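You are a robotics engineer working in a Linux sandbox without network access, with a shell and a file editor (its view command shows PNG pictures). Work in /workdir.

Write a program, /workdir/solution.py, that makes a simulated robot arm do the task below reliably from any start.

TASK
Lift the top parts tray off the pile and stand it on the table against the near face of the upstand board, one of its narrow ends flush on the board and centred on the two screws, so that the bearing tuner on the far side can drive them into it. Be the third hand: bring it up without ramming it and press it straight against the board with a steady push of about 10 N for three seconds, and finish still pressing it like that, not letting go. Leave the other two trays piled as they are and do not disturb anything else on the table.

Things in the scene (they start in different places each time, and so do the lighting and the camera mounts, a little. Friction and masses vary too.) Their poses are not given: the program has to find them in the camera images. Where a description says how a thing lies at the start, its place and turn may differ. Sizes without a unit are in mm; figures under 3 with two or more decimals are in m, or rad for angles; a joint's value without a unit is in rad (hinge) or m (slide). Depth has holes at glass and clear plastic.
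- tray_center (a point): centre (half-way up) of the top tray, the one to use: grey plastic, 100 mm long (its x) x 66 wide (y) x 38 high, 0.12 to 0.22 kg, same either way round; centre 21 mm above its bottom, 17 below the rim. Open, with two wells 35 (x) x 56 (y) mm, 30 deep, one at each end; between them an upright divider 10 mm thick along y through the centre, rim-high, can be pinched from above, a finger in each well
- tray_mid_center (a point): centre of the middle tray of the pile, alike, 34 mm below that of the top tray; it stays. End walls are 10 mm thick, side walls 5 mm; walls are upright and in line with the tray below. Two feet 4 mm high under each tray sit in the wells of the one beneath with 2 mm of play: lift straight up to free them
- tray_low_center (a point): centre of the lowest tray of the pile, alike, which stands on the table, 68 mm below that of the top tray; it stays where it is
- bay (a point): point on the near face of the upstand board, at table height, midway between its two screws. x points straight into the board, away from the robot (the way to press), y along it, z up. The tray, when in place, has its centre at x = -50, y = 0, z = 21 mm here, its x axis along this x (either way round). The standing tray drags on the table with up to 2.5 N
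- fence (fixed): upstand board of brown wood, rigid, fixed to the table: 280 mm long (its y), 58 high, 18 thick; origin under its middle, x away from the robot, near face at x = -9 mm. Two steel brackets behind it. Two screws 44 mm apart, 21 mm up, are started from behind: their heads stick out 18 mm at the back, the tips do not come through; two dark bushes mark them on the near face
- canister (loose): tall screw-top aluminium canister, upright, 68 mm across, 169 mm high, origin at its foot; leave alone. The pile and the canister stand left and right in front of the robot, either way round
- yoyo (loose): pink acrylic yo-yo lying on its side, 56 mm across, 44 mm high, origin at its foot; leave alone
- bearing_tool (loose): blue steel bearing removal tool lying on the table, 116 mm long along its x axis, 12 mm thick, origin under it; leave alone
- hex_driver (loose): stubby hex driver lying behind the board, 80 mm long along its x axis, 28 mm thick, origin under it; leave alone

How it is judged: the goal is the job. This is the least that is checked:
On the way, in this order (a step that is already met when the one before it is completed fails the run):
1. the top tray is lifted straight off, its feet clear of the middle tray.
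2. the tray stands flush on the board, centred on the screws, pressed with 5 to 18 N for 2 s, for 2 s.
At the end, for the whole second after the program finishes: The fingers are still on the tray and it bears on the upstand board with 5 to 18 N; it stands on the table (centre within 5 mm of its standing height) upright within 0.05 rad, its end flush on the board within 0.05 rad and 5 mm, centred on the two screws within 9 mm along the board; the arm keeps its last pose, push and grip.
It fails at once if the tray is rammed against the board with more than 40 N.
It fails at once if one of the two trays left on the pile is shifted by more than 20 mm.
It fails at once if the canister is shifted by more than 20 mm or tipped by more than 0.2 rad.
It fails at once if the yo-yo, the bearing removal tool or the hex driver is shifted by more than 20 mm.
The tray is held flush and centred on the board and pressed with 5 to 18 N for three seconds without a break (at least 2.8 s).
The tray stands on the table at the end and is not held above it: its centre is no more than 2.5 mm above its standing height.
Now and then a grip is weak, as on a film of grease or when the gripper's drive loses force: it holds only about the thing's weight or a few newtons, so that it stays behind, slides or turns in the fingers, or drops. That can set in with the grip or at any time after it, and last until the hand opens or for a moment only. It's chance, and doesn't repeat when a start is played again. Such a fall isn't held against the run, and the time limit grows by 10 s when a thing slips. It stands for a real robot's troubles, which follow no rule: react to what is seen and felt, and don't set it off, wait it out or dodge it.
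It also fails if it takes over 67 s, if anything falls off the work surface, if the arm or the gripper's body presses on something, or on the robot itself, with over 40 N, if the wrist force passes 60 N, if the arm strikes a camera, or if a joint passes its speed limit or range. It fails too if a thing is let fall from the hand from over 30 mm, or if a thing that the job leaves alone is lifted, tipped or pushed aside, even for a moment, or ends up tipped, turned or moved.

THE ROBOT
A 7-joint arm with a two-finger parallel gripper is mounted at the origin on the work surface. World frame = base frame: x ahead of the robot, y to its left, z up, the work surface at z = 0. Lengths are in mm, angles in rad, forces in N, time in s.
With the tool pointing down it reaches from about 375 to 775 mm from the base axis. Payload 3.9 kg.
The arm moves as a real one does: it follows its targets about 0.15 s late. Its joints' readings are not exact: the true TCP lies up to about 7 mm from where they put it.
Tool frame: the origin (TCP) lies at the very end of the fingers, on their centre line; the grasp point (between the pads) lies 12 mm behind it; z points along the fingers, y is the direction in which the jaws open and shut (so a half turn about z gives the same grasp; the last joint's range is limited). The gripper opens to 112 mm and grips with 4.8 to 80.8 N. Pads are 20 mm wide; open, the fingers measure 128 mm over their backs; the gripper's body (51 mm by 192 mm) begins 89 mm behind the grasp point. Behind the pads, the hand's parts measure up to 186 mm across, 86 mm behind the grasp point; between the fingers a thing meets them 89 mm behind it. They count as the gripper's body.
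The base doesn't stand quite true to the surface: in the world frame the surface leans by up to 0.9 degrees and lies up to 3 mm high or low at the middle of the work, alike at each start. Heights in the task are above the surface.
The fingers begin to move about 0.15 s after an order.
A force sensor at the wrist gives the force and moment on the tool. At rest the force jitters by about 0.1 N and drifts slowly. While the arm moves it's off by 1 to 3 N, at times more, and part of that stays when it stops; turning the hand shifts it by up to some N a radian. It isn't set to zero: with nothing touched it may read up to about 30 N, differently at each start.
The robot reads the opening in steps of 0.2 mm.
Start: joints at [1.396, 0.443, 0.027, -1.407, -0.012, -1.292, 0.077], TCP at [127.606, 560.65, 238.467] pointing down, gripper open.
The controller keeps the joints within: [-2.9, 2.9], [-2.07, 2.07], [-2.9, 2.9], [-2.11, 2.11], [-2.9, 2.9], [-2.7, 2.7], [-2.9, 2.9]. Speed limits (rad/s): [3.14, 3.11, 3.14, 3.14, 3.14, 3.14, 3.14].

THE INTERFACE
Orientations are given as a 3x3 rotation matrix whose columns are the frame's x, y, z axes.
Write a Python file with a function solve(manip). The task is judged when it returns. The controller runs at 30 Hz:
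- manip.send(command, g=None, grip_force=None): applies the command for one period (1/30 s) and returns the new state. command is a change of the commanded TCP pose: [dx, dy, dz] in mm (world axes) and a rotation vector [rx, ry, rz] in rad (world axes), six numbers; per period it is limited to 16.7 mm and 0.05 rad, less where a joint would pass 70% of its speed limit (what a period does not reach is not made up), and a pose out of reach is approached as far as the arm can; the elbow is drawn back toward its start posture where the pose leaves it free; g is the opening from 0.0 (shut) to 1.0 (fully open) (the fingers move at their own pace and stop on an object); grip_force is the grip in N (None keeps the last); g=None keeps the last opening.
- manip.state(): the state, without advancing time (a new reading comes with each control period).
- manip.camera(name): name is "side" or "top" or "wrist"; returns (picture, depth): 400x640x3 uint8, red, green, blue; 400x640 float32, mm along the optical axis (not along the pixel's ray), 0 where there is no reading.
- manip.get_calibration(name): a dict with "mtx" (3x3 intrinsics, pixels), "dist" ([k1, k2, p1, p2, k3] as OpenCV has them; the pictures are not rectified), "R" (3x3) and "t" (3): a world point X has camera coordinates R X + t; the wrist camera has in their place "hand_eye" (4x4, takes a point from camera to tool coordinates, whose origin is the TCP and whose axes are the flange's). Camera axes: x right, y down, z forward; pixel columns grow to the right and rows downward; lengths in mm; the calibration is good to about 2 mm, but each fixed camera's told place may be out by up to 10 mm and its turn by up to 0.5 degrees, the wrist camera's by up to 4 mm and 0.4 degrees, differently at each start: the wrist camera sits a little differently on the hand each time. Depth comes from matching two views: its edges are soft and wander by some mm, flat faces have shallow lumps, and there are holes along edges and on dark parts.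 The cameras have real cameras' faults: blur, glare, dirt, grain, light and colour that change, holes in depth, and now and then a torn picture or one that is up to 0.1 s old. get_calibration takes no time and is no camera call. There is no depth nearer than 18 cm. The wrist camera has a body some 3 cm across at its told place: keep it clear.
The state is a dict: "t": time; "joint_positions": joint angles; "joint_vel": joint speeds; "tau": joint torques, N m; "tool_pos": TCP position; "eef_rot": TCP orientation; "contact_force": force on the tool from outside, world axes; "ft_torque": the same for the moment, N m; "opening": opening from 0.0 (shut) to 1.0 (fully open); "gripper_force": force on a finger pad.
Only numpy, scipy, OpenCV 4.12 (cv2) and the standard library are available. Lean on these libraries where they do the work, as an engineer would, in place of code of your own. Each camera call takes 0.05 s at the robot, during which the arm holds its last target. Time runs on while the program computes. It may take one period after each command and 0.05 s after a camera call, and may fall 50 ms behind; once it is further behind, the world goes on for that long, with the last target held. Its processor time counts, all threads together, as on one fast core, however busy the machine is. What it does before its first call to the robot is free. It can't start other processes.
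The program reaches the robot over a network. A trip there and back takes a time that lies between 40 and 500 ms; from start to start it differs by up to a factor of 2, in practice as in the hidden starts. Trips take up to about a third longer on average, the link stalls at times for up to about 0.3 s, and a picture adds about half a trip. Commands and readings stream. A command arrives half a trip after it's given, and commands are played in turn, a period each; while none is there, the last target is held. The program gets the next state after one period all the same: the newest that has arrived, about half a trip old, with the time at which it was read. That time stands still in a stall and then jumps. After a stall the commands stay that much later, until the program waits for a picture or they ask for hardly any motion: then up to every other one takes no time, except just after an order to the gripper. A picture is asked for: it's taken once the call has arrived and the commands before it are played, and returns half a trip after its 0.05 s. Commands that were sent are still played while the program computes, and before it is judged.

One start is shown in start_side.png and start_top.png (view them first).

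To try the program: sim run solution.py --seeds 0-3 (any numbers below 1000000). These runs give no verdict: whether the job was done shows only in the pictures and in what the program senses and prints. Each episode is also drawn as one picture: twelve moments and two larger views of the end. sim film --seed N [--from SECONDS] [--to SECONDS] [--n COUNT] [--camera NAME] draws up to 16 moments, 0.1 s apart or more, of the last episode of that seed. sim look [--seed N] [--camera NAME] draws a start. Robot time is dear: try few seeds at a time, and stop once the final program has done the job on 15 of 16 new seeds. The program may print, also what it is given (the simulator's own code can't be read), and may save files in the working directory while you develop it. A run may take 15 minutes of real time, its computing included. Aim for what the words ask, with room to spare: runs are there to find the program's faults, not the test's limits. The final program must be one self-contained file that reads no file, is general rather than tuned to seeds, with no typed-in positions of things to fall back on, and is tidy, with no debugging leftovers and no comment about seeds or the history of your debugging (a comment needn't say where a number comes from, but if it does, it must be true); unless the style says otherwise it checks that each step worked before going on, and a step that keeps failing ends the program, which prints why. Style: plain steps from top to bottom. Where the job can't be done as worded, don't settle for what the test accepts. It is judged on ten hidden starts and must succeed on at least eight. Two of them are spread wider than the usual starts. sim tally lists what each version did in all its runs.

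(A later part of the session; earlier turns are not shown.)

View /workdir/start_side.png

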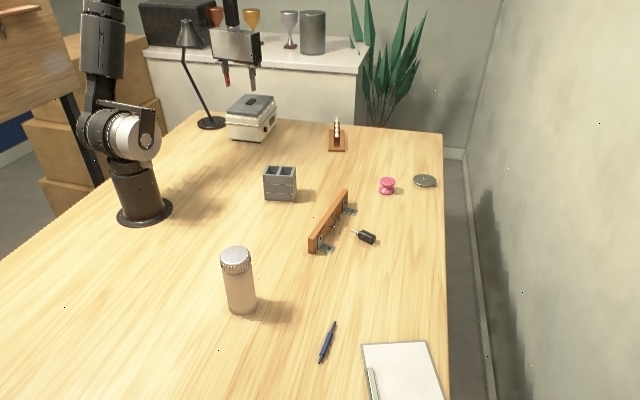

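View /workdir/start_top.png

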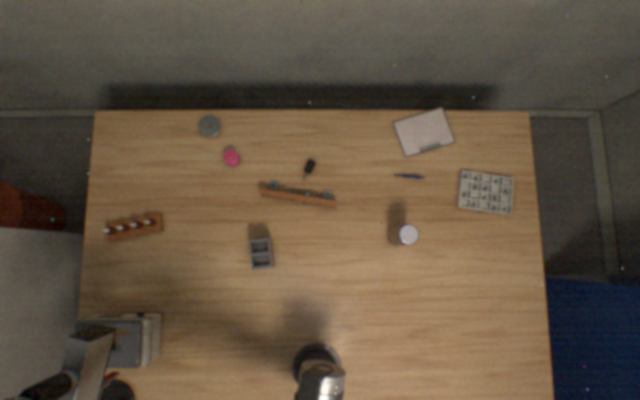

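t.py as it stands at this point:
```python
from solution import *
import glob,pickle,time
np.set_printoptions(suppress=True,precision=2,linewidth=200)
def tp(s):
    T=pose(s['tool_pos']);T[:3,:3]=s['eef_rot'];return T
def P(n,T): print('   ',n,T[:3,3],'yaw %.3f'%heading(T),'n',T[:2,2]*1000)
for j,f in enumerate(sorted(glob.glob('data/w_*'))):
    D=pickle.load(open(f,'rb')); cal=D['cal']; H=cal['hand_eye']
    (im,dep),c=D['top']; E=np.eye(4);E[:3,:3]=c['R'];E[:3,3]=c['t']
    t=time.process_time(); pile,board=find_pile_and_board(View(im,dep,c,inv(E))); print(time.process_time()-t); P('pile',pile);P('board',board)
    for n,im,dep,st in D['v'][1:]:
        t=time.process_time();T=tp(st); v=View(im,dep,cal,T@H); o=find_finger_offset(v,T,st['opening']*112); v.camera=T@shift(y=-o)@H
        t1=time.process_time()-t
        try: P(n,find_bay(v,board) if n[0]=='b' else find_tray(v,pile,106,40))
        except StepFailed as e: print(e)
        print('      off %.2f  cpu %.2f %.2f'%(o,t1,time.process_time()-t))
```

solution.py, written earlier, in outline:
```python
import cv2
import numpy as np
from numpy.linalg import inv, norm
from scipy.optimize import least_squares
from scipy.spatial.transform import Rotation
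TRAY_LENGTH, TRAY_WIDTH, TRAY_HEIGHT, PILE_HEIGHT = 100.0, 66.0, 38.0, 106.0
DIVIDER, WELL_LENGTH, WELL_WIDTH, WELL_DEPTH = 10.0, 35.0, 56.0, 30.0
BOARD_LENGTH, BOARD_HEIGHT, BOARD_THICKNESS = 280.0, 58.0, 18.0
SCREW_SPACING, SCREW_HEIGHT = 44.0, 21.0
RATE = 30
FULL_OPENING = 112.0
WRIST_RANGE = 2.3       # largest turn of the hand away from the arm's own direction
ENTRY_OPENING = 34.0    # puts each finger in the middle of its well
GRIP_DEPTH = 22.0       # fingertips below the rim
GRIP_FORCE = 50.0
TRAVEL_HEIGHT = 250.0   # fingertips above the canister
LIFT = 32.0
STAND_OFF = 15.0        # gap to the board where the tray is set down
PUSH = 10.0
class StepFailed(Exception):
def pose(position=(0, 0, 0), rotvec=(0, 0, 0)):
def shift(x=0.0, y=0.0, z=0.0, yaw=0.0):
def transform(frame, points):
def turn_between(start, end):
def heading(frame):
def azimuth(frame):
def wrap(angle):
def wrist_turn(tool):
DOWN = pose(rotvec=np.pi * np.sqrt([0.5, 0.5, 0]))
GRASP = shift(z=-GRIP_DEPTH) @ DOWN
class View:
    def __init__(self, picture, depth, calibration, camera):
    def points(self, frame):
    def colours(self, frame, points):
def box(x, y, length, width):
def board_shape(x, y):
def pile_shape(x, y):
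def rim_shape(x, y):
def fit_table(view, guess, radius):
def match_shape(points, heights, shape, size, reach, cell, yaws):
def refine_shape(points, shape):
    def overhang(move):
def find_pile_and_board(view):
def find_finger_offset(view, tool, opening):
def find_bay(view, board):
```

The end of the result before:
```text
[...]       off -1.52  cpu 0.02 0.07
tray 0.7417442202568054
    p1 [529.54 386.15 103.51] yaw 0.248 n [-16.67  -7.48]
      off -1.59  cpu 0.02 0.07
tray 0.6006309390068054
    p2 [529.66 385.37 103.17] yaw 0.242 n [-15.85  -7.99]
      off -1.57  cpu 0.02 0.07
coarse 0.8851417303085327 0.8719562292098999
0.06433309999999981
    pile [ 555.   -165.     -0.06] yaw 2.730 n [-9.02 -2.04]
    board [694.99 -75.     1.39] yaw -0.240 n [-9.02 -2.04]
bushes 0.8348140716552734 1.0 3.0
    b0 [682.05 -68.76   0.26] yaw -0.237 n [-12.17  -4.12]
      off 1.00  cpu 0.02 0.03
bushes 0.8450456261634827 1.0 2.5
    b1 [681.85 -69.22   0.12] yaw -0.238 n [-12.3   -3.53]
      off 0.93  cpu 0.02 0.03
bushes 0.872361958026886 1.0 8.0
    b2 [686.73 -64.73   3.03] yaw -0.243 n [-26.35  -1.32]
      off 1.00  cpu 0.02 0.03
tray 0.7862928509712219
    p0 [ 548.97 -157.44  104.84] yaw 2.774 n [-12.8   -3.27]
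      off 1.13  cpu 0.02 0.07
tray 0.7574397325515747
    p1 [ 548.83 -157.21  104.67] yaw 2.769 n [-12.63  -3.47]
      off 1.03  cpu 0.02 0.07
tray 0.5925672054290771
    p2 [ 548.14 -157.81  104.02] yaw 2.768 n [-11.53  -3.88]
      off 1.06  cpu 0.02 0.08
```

```bash
cd /workdir; cp solution.py part1.py; cat > part2.py <<'E'


# ---------------------------------------------------------------- moving and feeling

class Robot:
    """Streams poses to the controller and keeps the pose it last commanded."""

    def __init__(self, manip):
        self.manip = manip
        self.state = manip.state()
        self.target = self.tool
        self.finger_offset = 0.0

    @property
    def tool(self):
        tool = pose(self.state["tool_pos"])
        tool[:3, :3] = self.state["eef_rot"]
        return tool

    @property
    def opening(self):
        return self.state["opening"] * FULL_OPENING

    @property
    def force(self):
        return np.array(self.state["contact_force"])

    def step(self, target, **gripper):
        command = np.r_[target[:3, 3] - self.target[:3, 3], turn_between(self.target, target)]
        self.state = self.manip.send(command, **gripper)
        self.target = target

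    def hold(self, seconds):
        """Stand still and return the mean force."""
        forces = []
        for _ in range(round(seconds * RATE)):
            self.step(self.target)
            forces.append(self.force)
        return np.mean(forces, axis=0)

    def set_jaws(self, opening):
        self.step(self.target, g=opening / FULL_OPENING, grip_force=GRIP_FORCE)

    def path(self, goal, speed, around_base=False):
        """Poses of a smooth move to the goal, with the wrist turning within its range."""
        start = self.target
        swing = azimuth(goal) - azimuth(start)
        yaw = swing + wrist_turn(goal) - wrist_turn(start)
        tilt = turn_between(shift(yaw=yaw) @ start, goal)
        swing *= around_base
        end = transform(shift(yaw=-swing), goal[:3, 3])
        length = np.hypot(norm(end - start[:3, 3]), swing * norm(end[:2]))
        seconds = max(length / speed, (abs(yaw) + norm(tilt)) / 0.85, np.sqrt(length / 150), 0.2)
        for share in 0.5 - 0.5 * np.cos(np.linspace(0, np.pi, int(seconds * RATE) + 2)[1:]):
            target = pose(rotvec=share * tilt) @ shift(yaw=share * yaw) @ start
            target[:3, 3] = transform(shift(yaw=share * swing), start[:3, 3] + share * (end - start[:3, 3]))
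            yield target

    def move(self, goal, speed=220.0, around_base=False):
        for target in self.path(goal, speed, around_base):
            self.step(target)

    def look(self, name="wrist"):
        if name == "wrist":
            self.hold(0.5)
        picture, depth = self.manip.camera(name)
        self.state = self.manip.state()
        calibration = self.manip.get_calibration(name)
        if name == "wrist":
            camera = self.tool @ shift(y=-self.finger_offset) @ calibration["hand_eye"]
        else:
            camera = inv(pose(calibration["t"], Rotation.from_matrix(calibration["R"]).as_rotvec()))
        return View(picture, depth, calibration, camera)

E
cat > dev.py <<'E'

import pickle as _pk, time as _tm
class _Rec:
    def __init__(s,m): s.m=m; s.log=[]; s.pics=[]; s.cal={c:m.get_calibration(c) for c in ('top','side','wrist')}; s.sum=np.zeros(3)
    def send(s,c,**k):
        st=s.m.send(c,**k); s.sum=s.sum+c[:3]; s.log.append((s.sum,k,st)); return st
    def state(s): return s.m.state()
    def get_calibration(s,n): return s.m.get_calibration(n)
    def camera(s,n):
        r=s.m.camera(n); s.pics.append((n,r[0],r[1],s.m.state(),len(s.log))); return r
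_solve=solve
def solve(m):
    r=_Rec(m); tag='%d'%(_tm.time()*1000%1e8); print('TAG',tag)
    try: _solve(r)
    finally: _pk.dump(dict(log=r.log,pics=r.pics,cal=r.cal),open('data/r_%s.pkl'%tag,'wb'))
E
cat > exp.py <<'E'
def solve(manip):
    np.set_printoptions(suppress=True,precision=2,linewidth=200)
    r=Robot(manip)
    pile,board=find_pile_and_board(r.look("top"))
    side=np.sign((inv(board)@pile)[1,3]); turn=shift(yaw=0 if side>0 else np.pi)
    r.set_jaws(ENTRY_OPENING)
    r.move(board@shift(x=-130,z=TRAVEL_HEIGHT)@turn@DOWN,around_base=True)
    r.move(board@shift(x=-130,z=150)@turn@DOWN)
    v=r.look(); r.finger_offset=find_finger_offset(v,r.tool,r.opening)
    bay=find_bay(r.look(),board)
    place=bay@shift(x=-50,z=38)@turn
    def best(t): return min((t,t@shift(yaw=np.pi)),key=lambda t:abs(wrist_turn(t@DOWN)-wrist_turn(place@DOWN))+9*(abs(wrist_turn(t@DOWN))>WRIST_RANGE))
    pile=best(pile)
    r.move(pile@shift(y=-30,z=170)@DOWN)
    tray=find_tray(r.look(),pile,106,40)
    r.move(tray@shift(z=10)@DOWN); r.hold(.3)
    r.move(tray@GRASP,25); r.hold(.5); print('down',r.state['t'],(inv(tray)@r.tool)[:3,3])
    r.set_jaws(0); r.hold(1); r.look(); print('grip',r.state['t'],r.opening,(inv(tray)@r.tool)[:3,3])
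    r.move(tray@shift(z=LIFT)@GRASP,35); r.look()
    hz=(inv(place)@r.target)[2,3]+GRIP_DEPTH
    r.move(shift(*(-25*bay[:3,0]+hz*bay[:3,2]))@place@GRASP,150); r.look()
    r.move(shift(*(-25*bay[:3,0]+4*bay[:3,2]))@place@GRASP,100); find_bay(r.look(),bay@shift(9)) if 0 else r.look()
    f0=r.hold(.3); print('touch',r.state['t'])
    for i in range(200):
        r.step(shift(*(-.06*bay[:3,2]))@r.target)
        if (r.force-f0)[2]>5: break
    r.hold(1.5); print('back',r.state['t'])
    for i in range(200):
        r.step(shift(*(.04*bay[:3,2]))@r.target)
        if (r.force-f0)[2]<2.5: break
    f0=r.hold(.8); print('slide',r.state['t'])
    r.move(shift(*(20*bay[:3,0]))@r.target,15)
    for i in range(250):
        r.step(shift(*(.06*bay[:3,0]))@r.target)
        if -(r.force-f0)@bay[:3,0]>8: break
    print('hold',r.state['t']); r.hold(4); r.look()
    _pk.dump((bay,place,tray),open('data/exp_%d.pkl'%bay[0,3],'wb'))
E
cat part1.py part2.py exp.py dev.py > e.py; sim run e.py --seeds 0,8
```

```text
seed 0: ran (40.26 s, 0.19 s of it while the program computed)
  peaks (forces smoothed over 0.04 s; joint_speed as a share of its limit): {'wrist_N': 9.73, 'joint_speed': 0.2}
  printed:
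    TAG 14018360
    coarse 0.8851417303085327 0.8719562292098999
    bushes 0.8751634955406189 1.0 8.0
    tray 0.7994789481163025
    down 10.525 [  0.16  -0.31 -21.88]
    grip 12.2833 9.791257805530774 [ -0.14  -0.38 -21.37]
    touch 17.4417
    back 23.45
    slide 29.575
    hold 34.1833
seed 8: ran (41.45 s, 0.21 s of it while the program computed)
  peaks (forces smoothed over 0.04 s; joint_speed as a share of its limit): {'wrist_N': 10.78, 'joint_speed': 0.32}
  printed:
    TAG 14018361
    coarse 0.6865619421005249 0.8033440113067627
    bushes 0.8419837355613708 1.0 1.0
    tray 0.7780569791793823
    down 10.7 [ -0.1    1.16 -21.34]
    grip 12.5167 9.791257805530774 [  0.29   0.14 -21.51]
    touch 19.4583
    back 23.7917
    slide 29.7833
    hold 35.1833
seed 0 drawn, picture: /workdir/pics/film_8_0.png
seed 8 drawn, picture: /workdir/pics/film_8_8.png
2 run
```

```bash
cd /workdir; cat > t.py <<'E'
from solution import *
import glob,pickle,time,sys
np.set_printoptions(suppress=True,precision=2,linewidth=200)
rows=[]
for f in ('14018360','14018361'):
    D=pickle.load(open('data/r_%s.pkl'%f,'rb')); p0=D['log'][0][2]['tool_pos']
    for i,(c,k,s) in enumerate(D['log']):
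        if (10.3<s['t']<13.5 and i%4==0) or (s['t']>16.5 and i%10==0): print('%.2f'%s['t'],c+p0,s['tool_pos']-c-p0,s['contact_force'],s['ft_torque'],'%.1f %.1f'%(s['opening']*112,s['gripper_force']))
    P=D['pics'][4:]
    P=[P[i] for i in (0,1,3,4)]
    rows.append(np.hstack([p[1][...,::-1] for p in P])); 
    hs=[]
    for p in P:
        h=cv2.applyColorMap(np.clip((p[2]-170)*3,0,255).astype(np.uint8),cv2.COLORMAP_TURBO); h[p[2]==0]=0; hs.append(h)
    rows.append(np.hstack(hs))
cv2.imwrite('v.png',np.vstack(rows))
E
python3 t.py
```

View /workdir/v.png

```text
10.37 [ 552.46 -155.28   81.83] [0.07 0.32 0.55] [  2.14   0.22 -14.15] [0.1  0.04 0.03] 34.0 0.0
10.49 [ 552.46 -155.28   81.83] [-0.01  0.34  0.21] [  2.24   0.31 -14.37] [0.09 0.06 0.02] 34.0 0.0
10.62 [ 552.46 -155.28   81.83] [-0.13  0.37 -0.13] [  2.26   0.42 -14.07] [0.08 0.06 0.01] 34.0 0.0
10.76 [ 552.46 -155.28   81.83] [-0.24  0.39 -0.45] [  2.13   0.23 -14.04] [0.09 0.06 0.02] 34.0 0.0
10.89 [ 552.46 -155.28   81.83] [-0.34  0.41 -0.75] [  2.24   0.39 -13.79] [0.09 0.05 0.02] 29.0 0.0
11.03 [ 552.46 -155.28   81.83] [-0.44  0.42 -1.03] [  2.24   0.52 -14.15] [0.09 0.05 0.03] 13.4 0.0
11.17 [ 552.46 -155.28   81.83] [-0.44  0.42 -1.13] [-1.    1.87 -6.53] [0.42 0.72 0.01] 9.8 50.0
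11.29 [ 552.46 -155.28   81.83] [-0.38  0.4  -1.1 ] [  2.15   0.13 -14.38] [0.06 0.12 0.  ] 9.8 50.0
11.43 [ 552.46 -155.28   81.83] [-0.52  0.54 -0.87] [  2.2    0.29 -16.5 ] [0.09 0.06 0.01] 9.8 50.0
11.57 [ 552.46 -155.28   81.83] [-0.23  0.45 -0.13] [  2.24   0.6  -16.24] [0.1  0.05 0.03] 9.8 50.0
11.70 [ 552.46 -155.28   81.83] [-0.05  0.38  0.35] [  2.23   0.38 -16.34] [0.09 0.05 0.01] 9.8 50.0
11.83 [ 552.46 -155.28   81.83] [0.   0.37 0.53] [  2.33   0.44 -16.32] [0.1  0.04 0.  ] 9.8 50.0
11.96 [ 552.46 -155.28   81.83] [0.   0.36 0.59] [  2.57   0.44 -16.29] [0.1  0.06 0.02] 9.8 50.0
12.32 [ 552.46 -155.28   81.93] [0.25 0.31 0.54] [  2.25   0.62 -16.37] [0.11 0.05 0.02] 9.8 50.0
12.46 [ 552.41 -155.27   84.28] [ 0.3   0.29 -1.8 ] [  2.12   0.63 -16.5 ] [0.1  0.05 0.03] 9.8 50.0
12.59 [ 552.29 -155.27   89.32] [ 0.71  0.21 -6.11] [  1.76   1.   -16.5 ] [ 0.15  0.15 -0.01] 9.8 50.0
12.72 [ 552.13 -155.27   96.04] [  0.17   0.34 -10.48] [  2.28   0.4  -16.66] [0.09 0.04 0.02] 9.8 50.0
12.86 [ 551.97 -155.26  103.11] [ -1.7    0.73 -12.39] [  1.84   0.24 -16.68] [0.1  0.07 0.03] 9.8 50.0
12.99 [ 551.83 -155.26  109.14] [ -0.43   0.46 -10.68] [  2.28   0.02 -16.13] [0.1  0.04 0.01] 9.8 50.0
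13.12 [ 551.74 -155.26  112.93] [ 0.03  0.37 -7.72] [  1.99   0.64 -16.07] [0.1  0.06 0.01] 9.8 50.0
13.25 [ 551.72 -155.26  113.82] [ 0.16  0.33 -3.07] [  2.09   0.35 -16.3 ] [0.11 0.07 0.02] 9.8 50.0
13.39 [ 551.72 -155.26  113.82] [0.19 0.31 0.01] [  2.31   0.4  -15.97] [0.1  0.08 0.02] 9.8 50.0
16.80 [612.66 -47.25  20.09] [0.25 0.18 1.19] [  2.92   0.31 -16.33] [0.08 0.04 0.03] 9.8 50.0
17.31 [612.66 -47.25  20.09] [0.07 0.34 0.65] [  2.71   0.16 -16.22] [0.08 0.04 0.02] 9.8 50.0
17.64 [612.67 -47.24  19.73] [-0.12  0.33  0.85] [  2.86  -0.08 -16.39] [0.06 0.05 0.  ] 9.8 50.0
17.98 [612.69 -47.24  19.13] [-0.12  0.33  0.89] [  2.76   0.35 -15.96] [0.07 0.03 0.02] 9.8 50.0
18.32 [612.7  -47.24  18.53] [-0.19  0.33  0.88] [  2.96  -0.05 -16.14] [0.07 0.04 0.  ] 9.8 50.0
18.64 [612.72 -47.24  17.93] [-0.19  0.33  0.9 ] [  2.65   0.08 -15.93] [ 0.08  0.04 -0.  ] 9.8 50.0
18.98 [612.73 -47.24  17.33] [-0.17  0.33  0.9 ] [  3.02  -0.01 -16.28] [0.06 0.05 0.03] 9.8 50.0
19.31 [612.75 -47.24  16.73] [-0.13  0.33  0.93] [  2.88   0.22 -16.29] [0.08 0.05 0.02] 9.8 50.0
19.64 [612.76 -47.24  16.13] [-0.08  0.33  0.95] [  2.94   0.64 -16.01] [0.08 0.05 0.03] 9.8 50.0
19.98 [612.78 -47.24  15.53] [-0.02  0.33  0.97] [  2.77   0.25 -16.01] [0.08 0.04 0.02] 9.8 50.0
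20.31 [612.79 -47.24  14.93] [0.05 0.33 1.02] [  2.78   0.59 -16.06] [0.07 0.04 0.03] 9.8 50.0
20.64 [612.81 -47.24  14.33] [0.13 0.33 1.06] [  3.22   0.01 -16.2 ] [0.09 0.04 0.02] 9.8 50.0
20.98 [612.82 -47.24  13.73] [0.21 0.33 1.08] [  2.85   0.17 -15.96] [0.08 0.05 0.01] 9.8 50.0
21.31 [612.84 -47.24  13.13] [0.3  0.32 1.14] [  2.61   0.4  -16.22] [0.07 0.06 0.03] 9.8 50.0
21.65 [612.85 -47.24  12.53] [0.39 0.32 1.17] [  2.94   0.74 -16.15] [0.1  0.06 0.  ] 9.8 50.0
21.98 [612.86 -47.24  11.99] [0.48 0.3  1.53] [  2.33   1.01 -10.17] [0.23 0.35 0.02] 9.8 50.0
22.31 [612.86 -47.24  11.99] [0.52 0.29 1.47] [ 2.04  1.19 -7.4 ] [0.3  0.52 0.02] 9.8 50.1
22.65 [612.86 -47.24  11.99] [0.52 0.29 1.47] [ 2.14  1.12 -7.11] [0.3  0.49 0.02] 9.8 50.1
22.98 [612.86 -47.24  11.99] [0.52 0.29 1.47] [ 2.3   1.23 -7.1 ] [0.31 0.47 0.01] 9.8 50.1
23.31 [612.86 -47.24  11.99] [0.52 0.28 1.47] [ 2.3   1.41 -7.03] [0.29 0.47 0.02] 9.8 50.1
23.64 [612.86 -47.24  12.23] [0.53 0.29 1.23] [ 2.36  1.16 -6.92] [0.3  0.45 0.02] 9.8 50.1
23.98 [612.85 -47.24  12.63] [0.53 0.29 0.83] [ 2.48  1.12 -7.1 ] [0.29 0.39 0.01] 9.8 50.1
24.31 [612.84 -47.24  13.03] [0.54 0.29 0.44] [ 2.6   1.08 -7.41] [0.28 0.34 0.01] 9.8 50.1
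24.65 [612.83 -47.24  13.43] [0.54 0.29 0.04] [ 2.73  1.11 -7.34] [0.28 0.31 0.03] 9.8 50.0
24.98 [612.82 -47.24  13.83] [ 0.55  0.29 -0.35] [ 3.04  1.13 -7.47] [0.27 0.26 0.01] 9.8 50.0
25.31 [612.81 -47.24  14.23] [ 0.56  0.29 -0.75] [ 3.18  1.04 -7.43] [0.27 0.23 0.01] 9.8 50.0
25.64 [612.8  -47.24  14.63] [ 0.56  0.29 -1.14] [ 3.15  1.23 -7.84] [ 0.26  0.23 -0.  ] 9.8 50.0
25.98 [612.79 -47.24  15.03] [ 0.57  0.29 -1.54] [ 3.06  1.02 -7.67] [0.24 0.2  0.01] 9.8 50.0
26.32 [612.78 -47.24  15.43] [ 0.58  0.29 -1.94] [ 3.3   0.92 -7.83] [0.24 0.18 0.  ] 9.8 50.0
26.65 [612.77 -47.24  15.83] [ 0.59  0.3  -2.34] [ 3.46  0.86 -7.86] [0.23 0.16 0.01] 9.8 50.0
26.92 [612.76 -47.24  16.23] [ 0.59  0.29 -2.74] [ 3.43  0.9  -7.89] [0.23 0.15 0.01] 9.8 50.0
27.32 [612.75 -47.24  16.63] [ 0.6   0.3  -3.14] [ 3.39  0.95 -7.91] [0.23 0.15 0.  ] 9.8 50.0
27.64 [612.74 -47.24  17.03] [ 0.6   0.3  -3.52] [ 4.29  0.78 -8.02] [ 0.21 -0.08  0.01] 9.8 50.0
27.98 [612.73 -47.24  17.43] [ 0.59  0.3  -3.91] [ 4.99  0.72 -7.98] [ 0.2  -0.28  0.01] 9.8 50.0
28.32 [612.72 -47.24  17.83] [ 0.46  0.29 -4.32] [ 5.06  0.67 -8.27] [ 0.13 -0.3   0.  ] 9.8 50.0
28.42 [612.71 -47.24  18.23] [ 0.26  0.29 -4.73] [ 5.07  0.45 -8.49] [ 0.11 -0.3   0.01] 9.8 50.0
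28.98 [612.71 -47.24  18.39] [-1.3   0.49 -2.23] [  3.06   0.78 -16.11] [0.08 0.04 0.01] 9.8 50.0
29.32 [612.71 -47.24  18.39] [0.01 0.45 0.41] [  2.82   0.2  -16.2 ] [0.08 0.05 0.  ] 9.8 50.0
29.64 [612.82 -47.27  18.39] [-0.02  0.48  0.59] [  2.89   0.27 -16.51] [0.08 0.06 0.  ] 9.8 50.0
29.98 [616.54 -48.16  18.48] [-2.8   1.34  1.21] [  2.81   0.7  -16.38] [0.08 0.06 0.01] 9.8 50.0
30.15 [623.55 -49.83  18.65] [-7.03  2.95  3.05] [  2.52   0.27 -16.04] [0.09 0.09 0.03] 9.8 50.0
30.65 [629.93 -51.36  18.81] [-6.75  2.32  1.04] [  2.65   0.42 -16.25] [0.07 0.06 0.01] 9.8 50.0
30.98 [632.21 -51.9   18.87] [-2.72  0.9   0.53] [  2.8    0.16 -16.06] [0.07 0.04 0.02] 9.8 50.0
31.32 [632.8  -52.04  18.88] [-0.49  0.44  0.61] [  3.06   0.37 -16.28] [0.08 0.04 0.02] 9.8 50.0
31.65 [633.38 -52.18  18.89] [-0.29  0.43  0.65] [  2.77   0.14 -16.17] [0.07 0.06 0.02] 9.8 50.0
31.82 [633.96 -52.32  18.91] [-0.58  0.5   0.63] [  2.95   0.33 -15.93] [0.09 0.07 0.02] 9.8 50.0
32.31 [634.55 -52.46  18.92] [-0.32  0.44  0.64] [  3.14   0.25 -16.28] [0.08 0.05 0.03] 9.8 50.0
32.64 [635.13 -52.6   18.94] [-0.3   0.43  0.62] [  2.71   0.05 -15.85] [0.08 0.06 0.02] 9.8 50.0
32.98 [635.71 -52.74  18.95] [-0.61  0.5   0.54] [  1.54   0.66 -15.58] [ 0.13  0.28 -0.01] 9.8 50.0
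33.31 [636.3  -52.87  18.97] [-1.11  0.64  0.39] [ -0.59   1.56 -15.11] [ 0.29  0.81 -0.08] 9.8 50.0
33.64 [636.88 -53.01  18.98] [-1.64  0.77  0.24] [ -2.87   2.33 -14.67] [ 0.47  1.31 -0.13] 9.8 50.0
33.98 [637.46 -53.15  18.99] [-2.2   0.89  0.09] [ -4.08   2.58 -14.28] [ 0.53  1.57 -0.17] 9.8 50.0
34.32 [637.81 -53.24  19.  ] [-2.54  0.96 -0.07] [ -5.27   2.79 -14.3 ] [ 0.59  1.8  -0.17] 9.8 50.0
34.65 [637.81 -53.24  19.  ] [-2.54  0.95 -0.13] [ -5.46   2.74 -13.79] [ 0.62  1.83 -0.19] 9.8 50.0
34.98 [637.81 -53.24  19.  ] [-2.54  0.95 -0.14] [ -5.57   2.8  -13.9 ] [ 0.61  1.86 -0.19] 9.8 50.0
35.32 [637.81 -53.24  19.  ] [-2.54  0.95 -0.15] [ -5.91   2.91 -13.89] [ 0.61  1.91 -0.18] 9.8 50.0
35.64 [637.81 -53.24  19.  ] [-2.54  0.95 -0.15] [ -6.     2.84 -13.46] [ 0.62  1.98 -0.18] 9.8 50.0
35.98 [637.81 -53.24  19.  ] [-2.54  0.95 -0.16] [ -6.45   2.7  -13.6 ] [ 0.62  2.02 -0.19] 9.8 50.0
36.31 [637.81 -53.24  19.  ] [-2.54  0.95 -0.16] [ -5.58   2.8  -13.91] [ 0.61  1.83 -0.19] 9.8 50.0
36.64 [637.81 -53.24  19.  ] [-2.54  0.95 -0.16] [ -5.77   2.77 -13.92] [ 0.62  1.9  -0.18] 9.8 50.0
36.98 [637.81 -53.24  19.  ] [-2.54  0.95 -0.17] [ -6.17   3.03 -13.51] [ 0.61  1.94 -0.2 ] 9.8 50.0
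37.31 [637.81 -53.24  19.  ] [-2.54  0.95 -0.17] [ -6.08   2.9  -13.55] [ 0.62  1.97 -0.2 ] 9.8 50.0
37.64 [637.81 -53.24  19.  ] [-2.54  0.95 -0.18] [ -6.23   2.83 -13.59] [ 0.61  2.   -0.2 ] 9.8 50.0
37.98 [637.81 -53.24  19.  ] [-2.54  0.95 -0.18] [ -6.39   2.76 -13.54] [ 0.61  2.   -0.19] 9.8 50.0
38.32 [637.81 -53.24  19.  ] [-2.54  0.95 -0.19] [ -6.46   2.99 -13.54] [ 0.62  2.03 -0.2 ] 9.8 50.0
38.65 [637.81 -53.24  19.  ] [-2.54  0.95 -0.19] [ -6.33   2.87 -13.62] [ 0.6   2.02 -0.19] 9.8 50.0
10.31 [531.03 385.66  81.99] [-0.49  1.05  2.5 ] [1.57 0.08 7.12] [-0.14  0.05  0.02] 34.0 0.0
10.44 [531.03 385.66  81.99] [-0.43  1.05  0.97] [ 1.24 -0.02  7.33] [-0.13  0.04  0.03] 34.0 0.0
10.58 [531.03 385.66  81.99] [-0.39  1.09  0.69] [ 1.38 -0.06  7.25] [-0.13  0.07  0.03] 34.0 0.0
10.70 [531.03 385.66  81.99] [-0.39  1.1   0.67] [1.34 0.1  7.34] [-0.15  0.06  0.03] 34.0 0.0
10.84 [531.03 385.66  81.99] [-0.42  1.08  0.64] [ 1.32 -0.03  7.51] [-0.13  0.06  0.04] 34.0 0.0
10.98 [531.03 385.66  81.99] [-0.44  1.06  0.62] [ 1.38 -0.03  7.27] [-0.13  0.07  0.03] 34.0 0.0
11.02 [531.03 385.66  81.99] [-0.4   0.99  0.61] [1.41 0.5  7.43] [-0.1   0.09  0.02] 34.0 0.0
11.25 [531.03 385.66  81.99] [ 0.31 -0.05  0.61] [ 1.23 -0.01  6.91] [-0.18  0.14  0.03] 10.2 0.3
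11.38 [531.03 385.66  81.99] [ 0.38 -0.07  0.62] [1.47 0.46 7.91] [-0.1   0.14  0.01] 9.8 50.0
11.51 [531.03 385.66  81.99] [ 0.38 -0.07  0.62] [1.12 0.85 7.84] [-0.09  0.18 -0.  ] 9.8 50.0
11.65 [531.03 385.66  81.99] [ 0.38 -0.07  0.62] [1.34 0.63 7.5 ] [-0.08  0.15  0.01] 9.8 50.0
11.78 [531.03 385.66  81.99] [ 0.37 -0.09  0.62] [1.33 0.16 7.94] [-0.15  0.18  0.02] 9.8 21.3
11.91 [531.03 385.66  81.99] [0.07 0.42 0.56] [ 1.56 -0.42  7.94] [-0.24  0.08  0.03] 10.0 11.3
12.05 [531.03 385.66  81.99] [0.05 0.49 0.53] [0.99 0.13 7.75] [-0.11  0.21  0.02] 10.0 11.2
12.18 [531.03 385.66  81.99] [0.12 0.41 0.51] [0.79 0.22 7.88] [-0.1   0.24  0.01] 10.0 11.2
12.58 [531.02 385.66  82.39] [0.25 0.2  0.1 ] [1.29 0.63 9.93] [0.07 0.14 0.01] 9.8 50.0
12.72 [530.97 385.63  85.48] [ 0.3   0.23 -2.99] [ 1.52  0.75 10.03] [0.06 0.13 0.01] 9.8 50.0
12.86 [530.87 385.59  91.05] [ 0.4   0.27 -8.56] [1.45 0.63 9.97] [ 0.06  0.14 -0.  ] 9.8 50.0
12.98 [530.75 385.53  97.99] [  0.24   0.05 -15.5 ] [1.88 0.78 9.31] [ 0.07 -0.03  0.03] 9.8 50.0
13.12 [530.63 385.47 104.93] [ -2.53  -1.54 -19.53] [1.68 0.14 4.67] [-0.13  0.06  0.02] 9.8 50.0
13.26 [530.53 385.43 110.49] [ -1.2   -0.25 -15.79] [1.53 0.51 5.26] [-0.1   0.08  0.02] 9.8 50.0
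13.39 [530.48 385.4  113.58] [-0.03 -0.06 -9.93] [0.73 0.14 5.64] [-0.13  0.05  0.02] 9.8 50.0
16.59 [478.23  29.81 111.45] [ 3.86 25.26  1.14] [ 0.9  -0.55  6.12] [-0.17  0.08  0.01] 9.8 50.0
16.93 [478.13  29.15 111.44] [0.36 1.81 0.65] [0.99 0.25 5.95] [-0.16  0.08  0.01] 9.8 50.0
17.52 [478.19  29.16 108.98] [-0.08 -0.64  3.2 ] [1.07 0.23 5.41] [-0.14  0.06  0.01] 9.8 50.0
17.86 [478.96  29.31  72.  ] [ 0.1   0.21 38.85] [0.92 0.08 5.5 ] [-0.13  0.1   0.02] 9.8 50.0
18.19 [479.91  29.49  26.93] [-0.21 -0.49 54.66] [ 0.37 -0.52  5.68] [-0.12  0.1   0.02] 9.8 50.0
18.51 [480.11  29.53  17.33] [-0.19 -0.34 19.1 ] [0.56 0.   5.66] [-0.12  0.07  0.02] 9.8 50.0
18.85 [480.11  29.53  17.33] [0.11 0.15 1.  ] [0.66 0.29 5.82] [-0.13  0.06 -0.  ] 9.8 50.0
19.46 [480.11  29.53  17.33] [0.29 0.38 0.92] [0.7  0.13 5.75] [-0.12  0.08  0.02] 9.8 50.0
19.77 [480.12  29.53  16.73] [-0.05  0.34  0.93] [0.72 0.11 5.76] [-0.11  0.08 -0.01] 9.8 50.0
20.12 [480.14  29.53  16.13] [0.36 0.34 1.23] [0.6  0.23 5.85] [-0.12  0.09  0.01] 9.8 50.0
20.46 [480.15  29.53  15.53] [0.02 0.23 1.07] [ 0.82 -0.03  5.6 ] [-0.13  0.08  0.03] 9.8 50.0
20.79 [480.16  29.54  14.93] [0.22 0.21 1.17] [ 0.83 -0.11  5.47] [-0.11  0.06 -0.01] 9.8 50.0
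21.12 [480.18  29.54  14.33] [0.13 0.31 1.16] [ 0.62 -0.06  5.54] [-0.13  0.07  0.02] 9.8 50.0
21.46 [480.19  29.54  13.73] [-0.01  0.24  1.12] [ 0.88 -0.09  5.58] [-0.14  0.08  0.03] 9.8 50.0
21.79 [480.2   29.54  13.13] [0.21 0.76 1.13] [0.83 0.1  6.05] [-0.13  0.08 -0.01] 9.8 50.0
22.12 [480.21  29.55  12.53] [-0.04  0.67  1.09] [ 0.7  -0.22  7.09] [-0.13  0.06  0.01] 9.8 50.0
22.45 [480.22  29.55  12.23] [-0.02  0.67  1.31] [-0.45  0.9  16.48] [ 0.08  0.4  -0.  ] 9.8 50.0
22.79 [480.22  29.55  12.23] [-0.02  0.67  1.31] [-0.75  1.04 17.67] [0.1  0.46 0.  ] 9.8 50.0
23.12 [480.22  29.55  12.23] [-0.02  0.67  1.31] [-0.66  1.19 17.85] [0.09 0.47 0.03] 9.8 50.0
23.46 [480.22  29.55  12.23] [-0.02  0.67  1.31] [-0.62  1.08 17.83] [0.1  0.45 0.01] 9.8 50.0
23.79 [480.22  29.55  12.23] [-0.02  0.67  1.31] [-0.7   1.3  17.77] [0.11 0.45 0.  ] 9.8 50.0
24.12 [480.21  29.55  12.63] [-0.01  0.67  0.91] [-0.77  1.11 17.72] [0.1  0.45 0.02] 9.8 50.0
24.44 [480.2   29.54  13.03] [-0.01  0.68  0.51] [-0.7   1.18 17.71] [0.09 0.44 0.01] 9.8 50.0
24.78 [480.19  29.54  13.43] [0.   0.68 0.11] [-0.68  1.06 17.61] [ 0.1   0.46 -0.  ] 9.8 50.0
25.12 [480.19  29.54  13.83] [ 0.01  0.68 -0.29] [-0.62  1.19 17.61] [0.11 0.45 0.01] 9.8 50.0
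25.45 [480.18  29.54  14.23] [ 0.02  0.68 -0.69] [-0.87  0.99 17.74] [0.1  0.46 0.02] 9.8 50.0
25.78 [480.17  29.54  14.63] [ 0.03  0.68 -1.09] [-0.78  1.15 17.69] [0.1  0.48 0.02] 9.8 50.0
26.06 [480.16  29.54  15.03] [ 0.04  0.68 -1.49] [-0.76  1.04 17.91] [0.1  0.46 0.  ] 9.8 50.0
26.44 [480.15  29.53  15.43] [ 0.05  0.69 -1.89] [-0.62  0.96 17.82] [0.1  0.48 0.02] 9.8 50.0
26.79 [480.14  29.53  15.83] [ 0.05  0.69 -2.29] [-0.69  1.01 17.78] [0.09 0.47 0.02] 9.8 50.0
27.12 [480.14  29.53  16.23] [ 0.06  0.69 -2.69] [ 0.46  1.03 16.39] [0.08 0.2  0.  ] 9.8 50.0
27.46 [480.13  29.53  16.63] [ 0.06  0.69 -3.08] [ 1.62  0.72 15.23] [ 0.06 -0.04  0.  ] 9.8 50.0
27.78 [480.12  29.53  17.03] [ 0.07  0.69 -3.48] [ 2.63  0.62 14.1 ] [ 0.02 -0.27  0.02] 9.8 50.0
28.12 [480.11  29.53  17.43] [-0.11  0.66 -3.89] [ 2.65 -0.05 13.66] [-0.11 -0.32  0.01] 9.8 50.0
28.45 [480.1   29.52  17.83] [-0.43  0.63 -4.29] [ 2.78  0.01 13.5 ] [-0.12 -0.37 -0.01] 9.8 50.0
28.79 [480.09  29.52  18.23] [-0.72  0.61 -4.7 ] [ 2.73 -0.02 13.49] [-0.12 -0.4  -0.  ] 9.8 50.0
29.12 [480.09  29.52  18.47] [-2.32  0.59 -3.8 ] [ 0.72 -0.06  5.64] [-0.13  0.07  0.02] 9.8 50.0
29.45 [480.09  29.52  18.47] [-1.63  0.73 -0.46] [ 0.28 -0.23  5.36] [-0.15  0.12  0.  ] 9.8 50.0
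29.78 [480.09  29.52  18.47] [0.05 0.74 0.46] [ 0.93 -0.1   5.52] [-0.12  0.06  0.01] 9.8 50.0
30.12 [482.85  29.92  18.53] [-2.59  0.32  0.56] [ 0.73 -0.02  5.87] [-0.13  0.07  0.01] 9.8 50.0
30.45 [489.61  30.88  18.68] [-4.9  -0.34  2.69] [0.76 0.31 5.75] [-0.13  0.09  0.03] 9.8 50.0
30.79 [496.57  31.87  18.83] [-5.38 -2.09  1.71] [ 0.87 -0.16  5.6 ] [-0.14  0.08  0.01] 9.8 50.0
31.12 [499.85  32.34  18.9 ] [-2.51 -0.28  0.64] [ 0.95 -0.06  5.77] [-0.12  0.06  0.  ] 9.8 50.0
31.46 [500.42  32.42  18.91] [-0.46  0.2   0.62] [ 0.95 -0.23  5.7 ] [-0.13  0.06  0.03] 9.8 50.0
31.79 [501.01  32.51  18.92] [-0.4   0.25  0.64] [1.2  0.1  5.63] [-0.12  0.07  0.01] 9.8 50.0
32.12 [501.61  32.59  18.94] [-0.41  0.25  0.62] [1.   0.05 5.43] [-0.13  0.06  0.01] 9.8 50.0
32.44 [502.2   32.68  18.95] [-0.43  0.25  0.62] [ 0.84 -0.26  5.57] [-0.14  0.07  0.  ] 9.8 50.0
32.79 [502.79  32.76  18.96] [-0.4   0.25  0.62] [ 0.6  -0.23  5.85] [-0.14  0.07  0.01] 9.8 50.0
33.12 [503.39  32.85  18.97] [-0.4   0.25  0.62] [ 0.62 -0.15  5.59] [-0.13  0.07  0.02] 9.8 50.0
33.45 [503.98  32.93  18.99] [-0.41  0.25  0.62] [ 0.63 -0.23  5.65] [-0.14  0.06  0.01] 9.8 50.0
33.79 [504.57  33.02  19.  ] [-0.6   0.22  0.58] [ 0.32 -0.43  6.03] [-0.14  0.19  0.02] 9.8 50.0
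34.12 [505.17  33.1   19.01] [-1.13  0.1   0.47] [-1.59 -0.84  6.33] [-0.22  0.62  0.09] 9.8 50.0
34.45 [505.76  33.19  19.03] [-1.66 -0.02  0.35] [-4.66 -1.1   6.81] [-0.31  1.25  0.18] 9.8 50.0
34.79 [506.36  33.27  19.04] [-2.25 -0.1   0.21] [-5.77 -1.    7.09] [-0.33  1.46  0.18] 9.8 50.0
35.12 [506.95  33.36  19.05] [-2.85 -0.17  0.07] [-6.68 -1.28  7.14] [-0.33  1.67  0.2 ] 9.8 50.0
35.46 [507.07  33.37  19.05] [-2.98 -0.18 -0.06] [-8.17 -1.39  7.37] [-0.34  1.86  0.2 ] 9.8 50.0
35.79 [507.07  33.37  19.05] [-2.98 -0.18 -0.09] [-8.32 -1.47  7.65] [-0.35  1.91  0.23] 9.8 50.0
36.12 [507.07  33.37  19.05] [-2.98 -0.18 -0.11] [-8.63 -1.16  7.51] [-0.36  2.02  0.21] 9.8 50.0
36.45 [507.07  33.37  19.05] [-2.98 -0.18 -0.13] [-9.04 -1.09  7.74] [-0.35  2.07  0.22] 9.8 50.0
36.79 [507.07  33.37  19.05] [-2.98 -0.18 -0.14] [-8.57 -1.16  7.68] [-0.36  1.97  0.22] 9.8 50.0
37.12 [507.07  33.37  19.05] [-2.98 -0.18 -0.15] [-8.85 -1.38  7.63] [-0.36  2.03  0.22] 9.8 50.0
37.44 [507.07  33.37  19.05] [-2.98 -0.18 -0.17] [-9.16 -1.31  7.81] [-0.37  2.1   0.22] 9.8 50.0
37.78 [507.07  33.37  19.05] [-2.99 -0.18 -0.18] [-8.58 -1.48  7.5 ] [-0.35  1.96  0.23] 9.8 50.0
38.12 [507.07  33.37  19.05] [-2.98 -0.18 -0.19] [-8.88 -1.42  7.8 ] [-0.37  2.04  0.22] 9.8 50.0
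38.46 [507.07  33.37  19.05] [-2.98 -0.18 -0.2 ] [-9.38 -1.25  7.74] [-0.36  2.08  0.21] 9.8 50.0
38.77 [507.07  33.37  19.05] [-2.98 -0.18 -0.21] [-9.33 -1.24  7.89] [-0.35  2.13  0.22] 9.8 50.0
39.11 [507.07  33.37  19.05] [-2.98 -0.18 -0.22] [-9.76 -1.38  7.93] [-0.35  2.19  0.21] 9.8 50.0
39.46 [507.07  33.37  19.05] [-2.98 -0.18 -0.23] [-9.86 -1.44  7.84] [-0.37  2.24  0.23] 9.8 50.0
```

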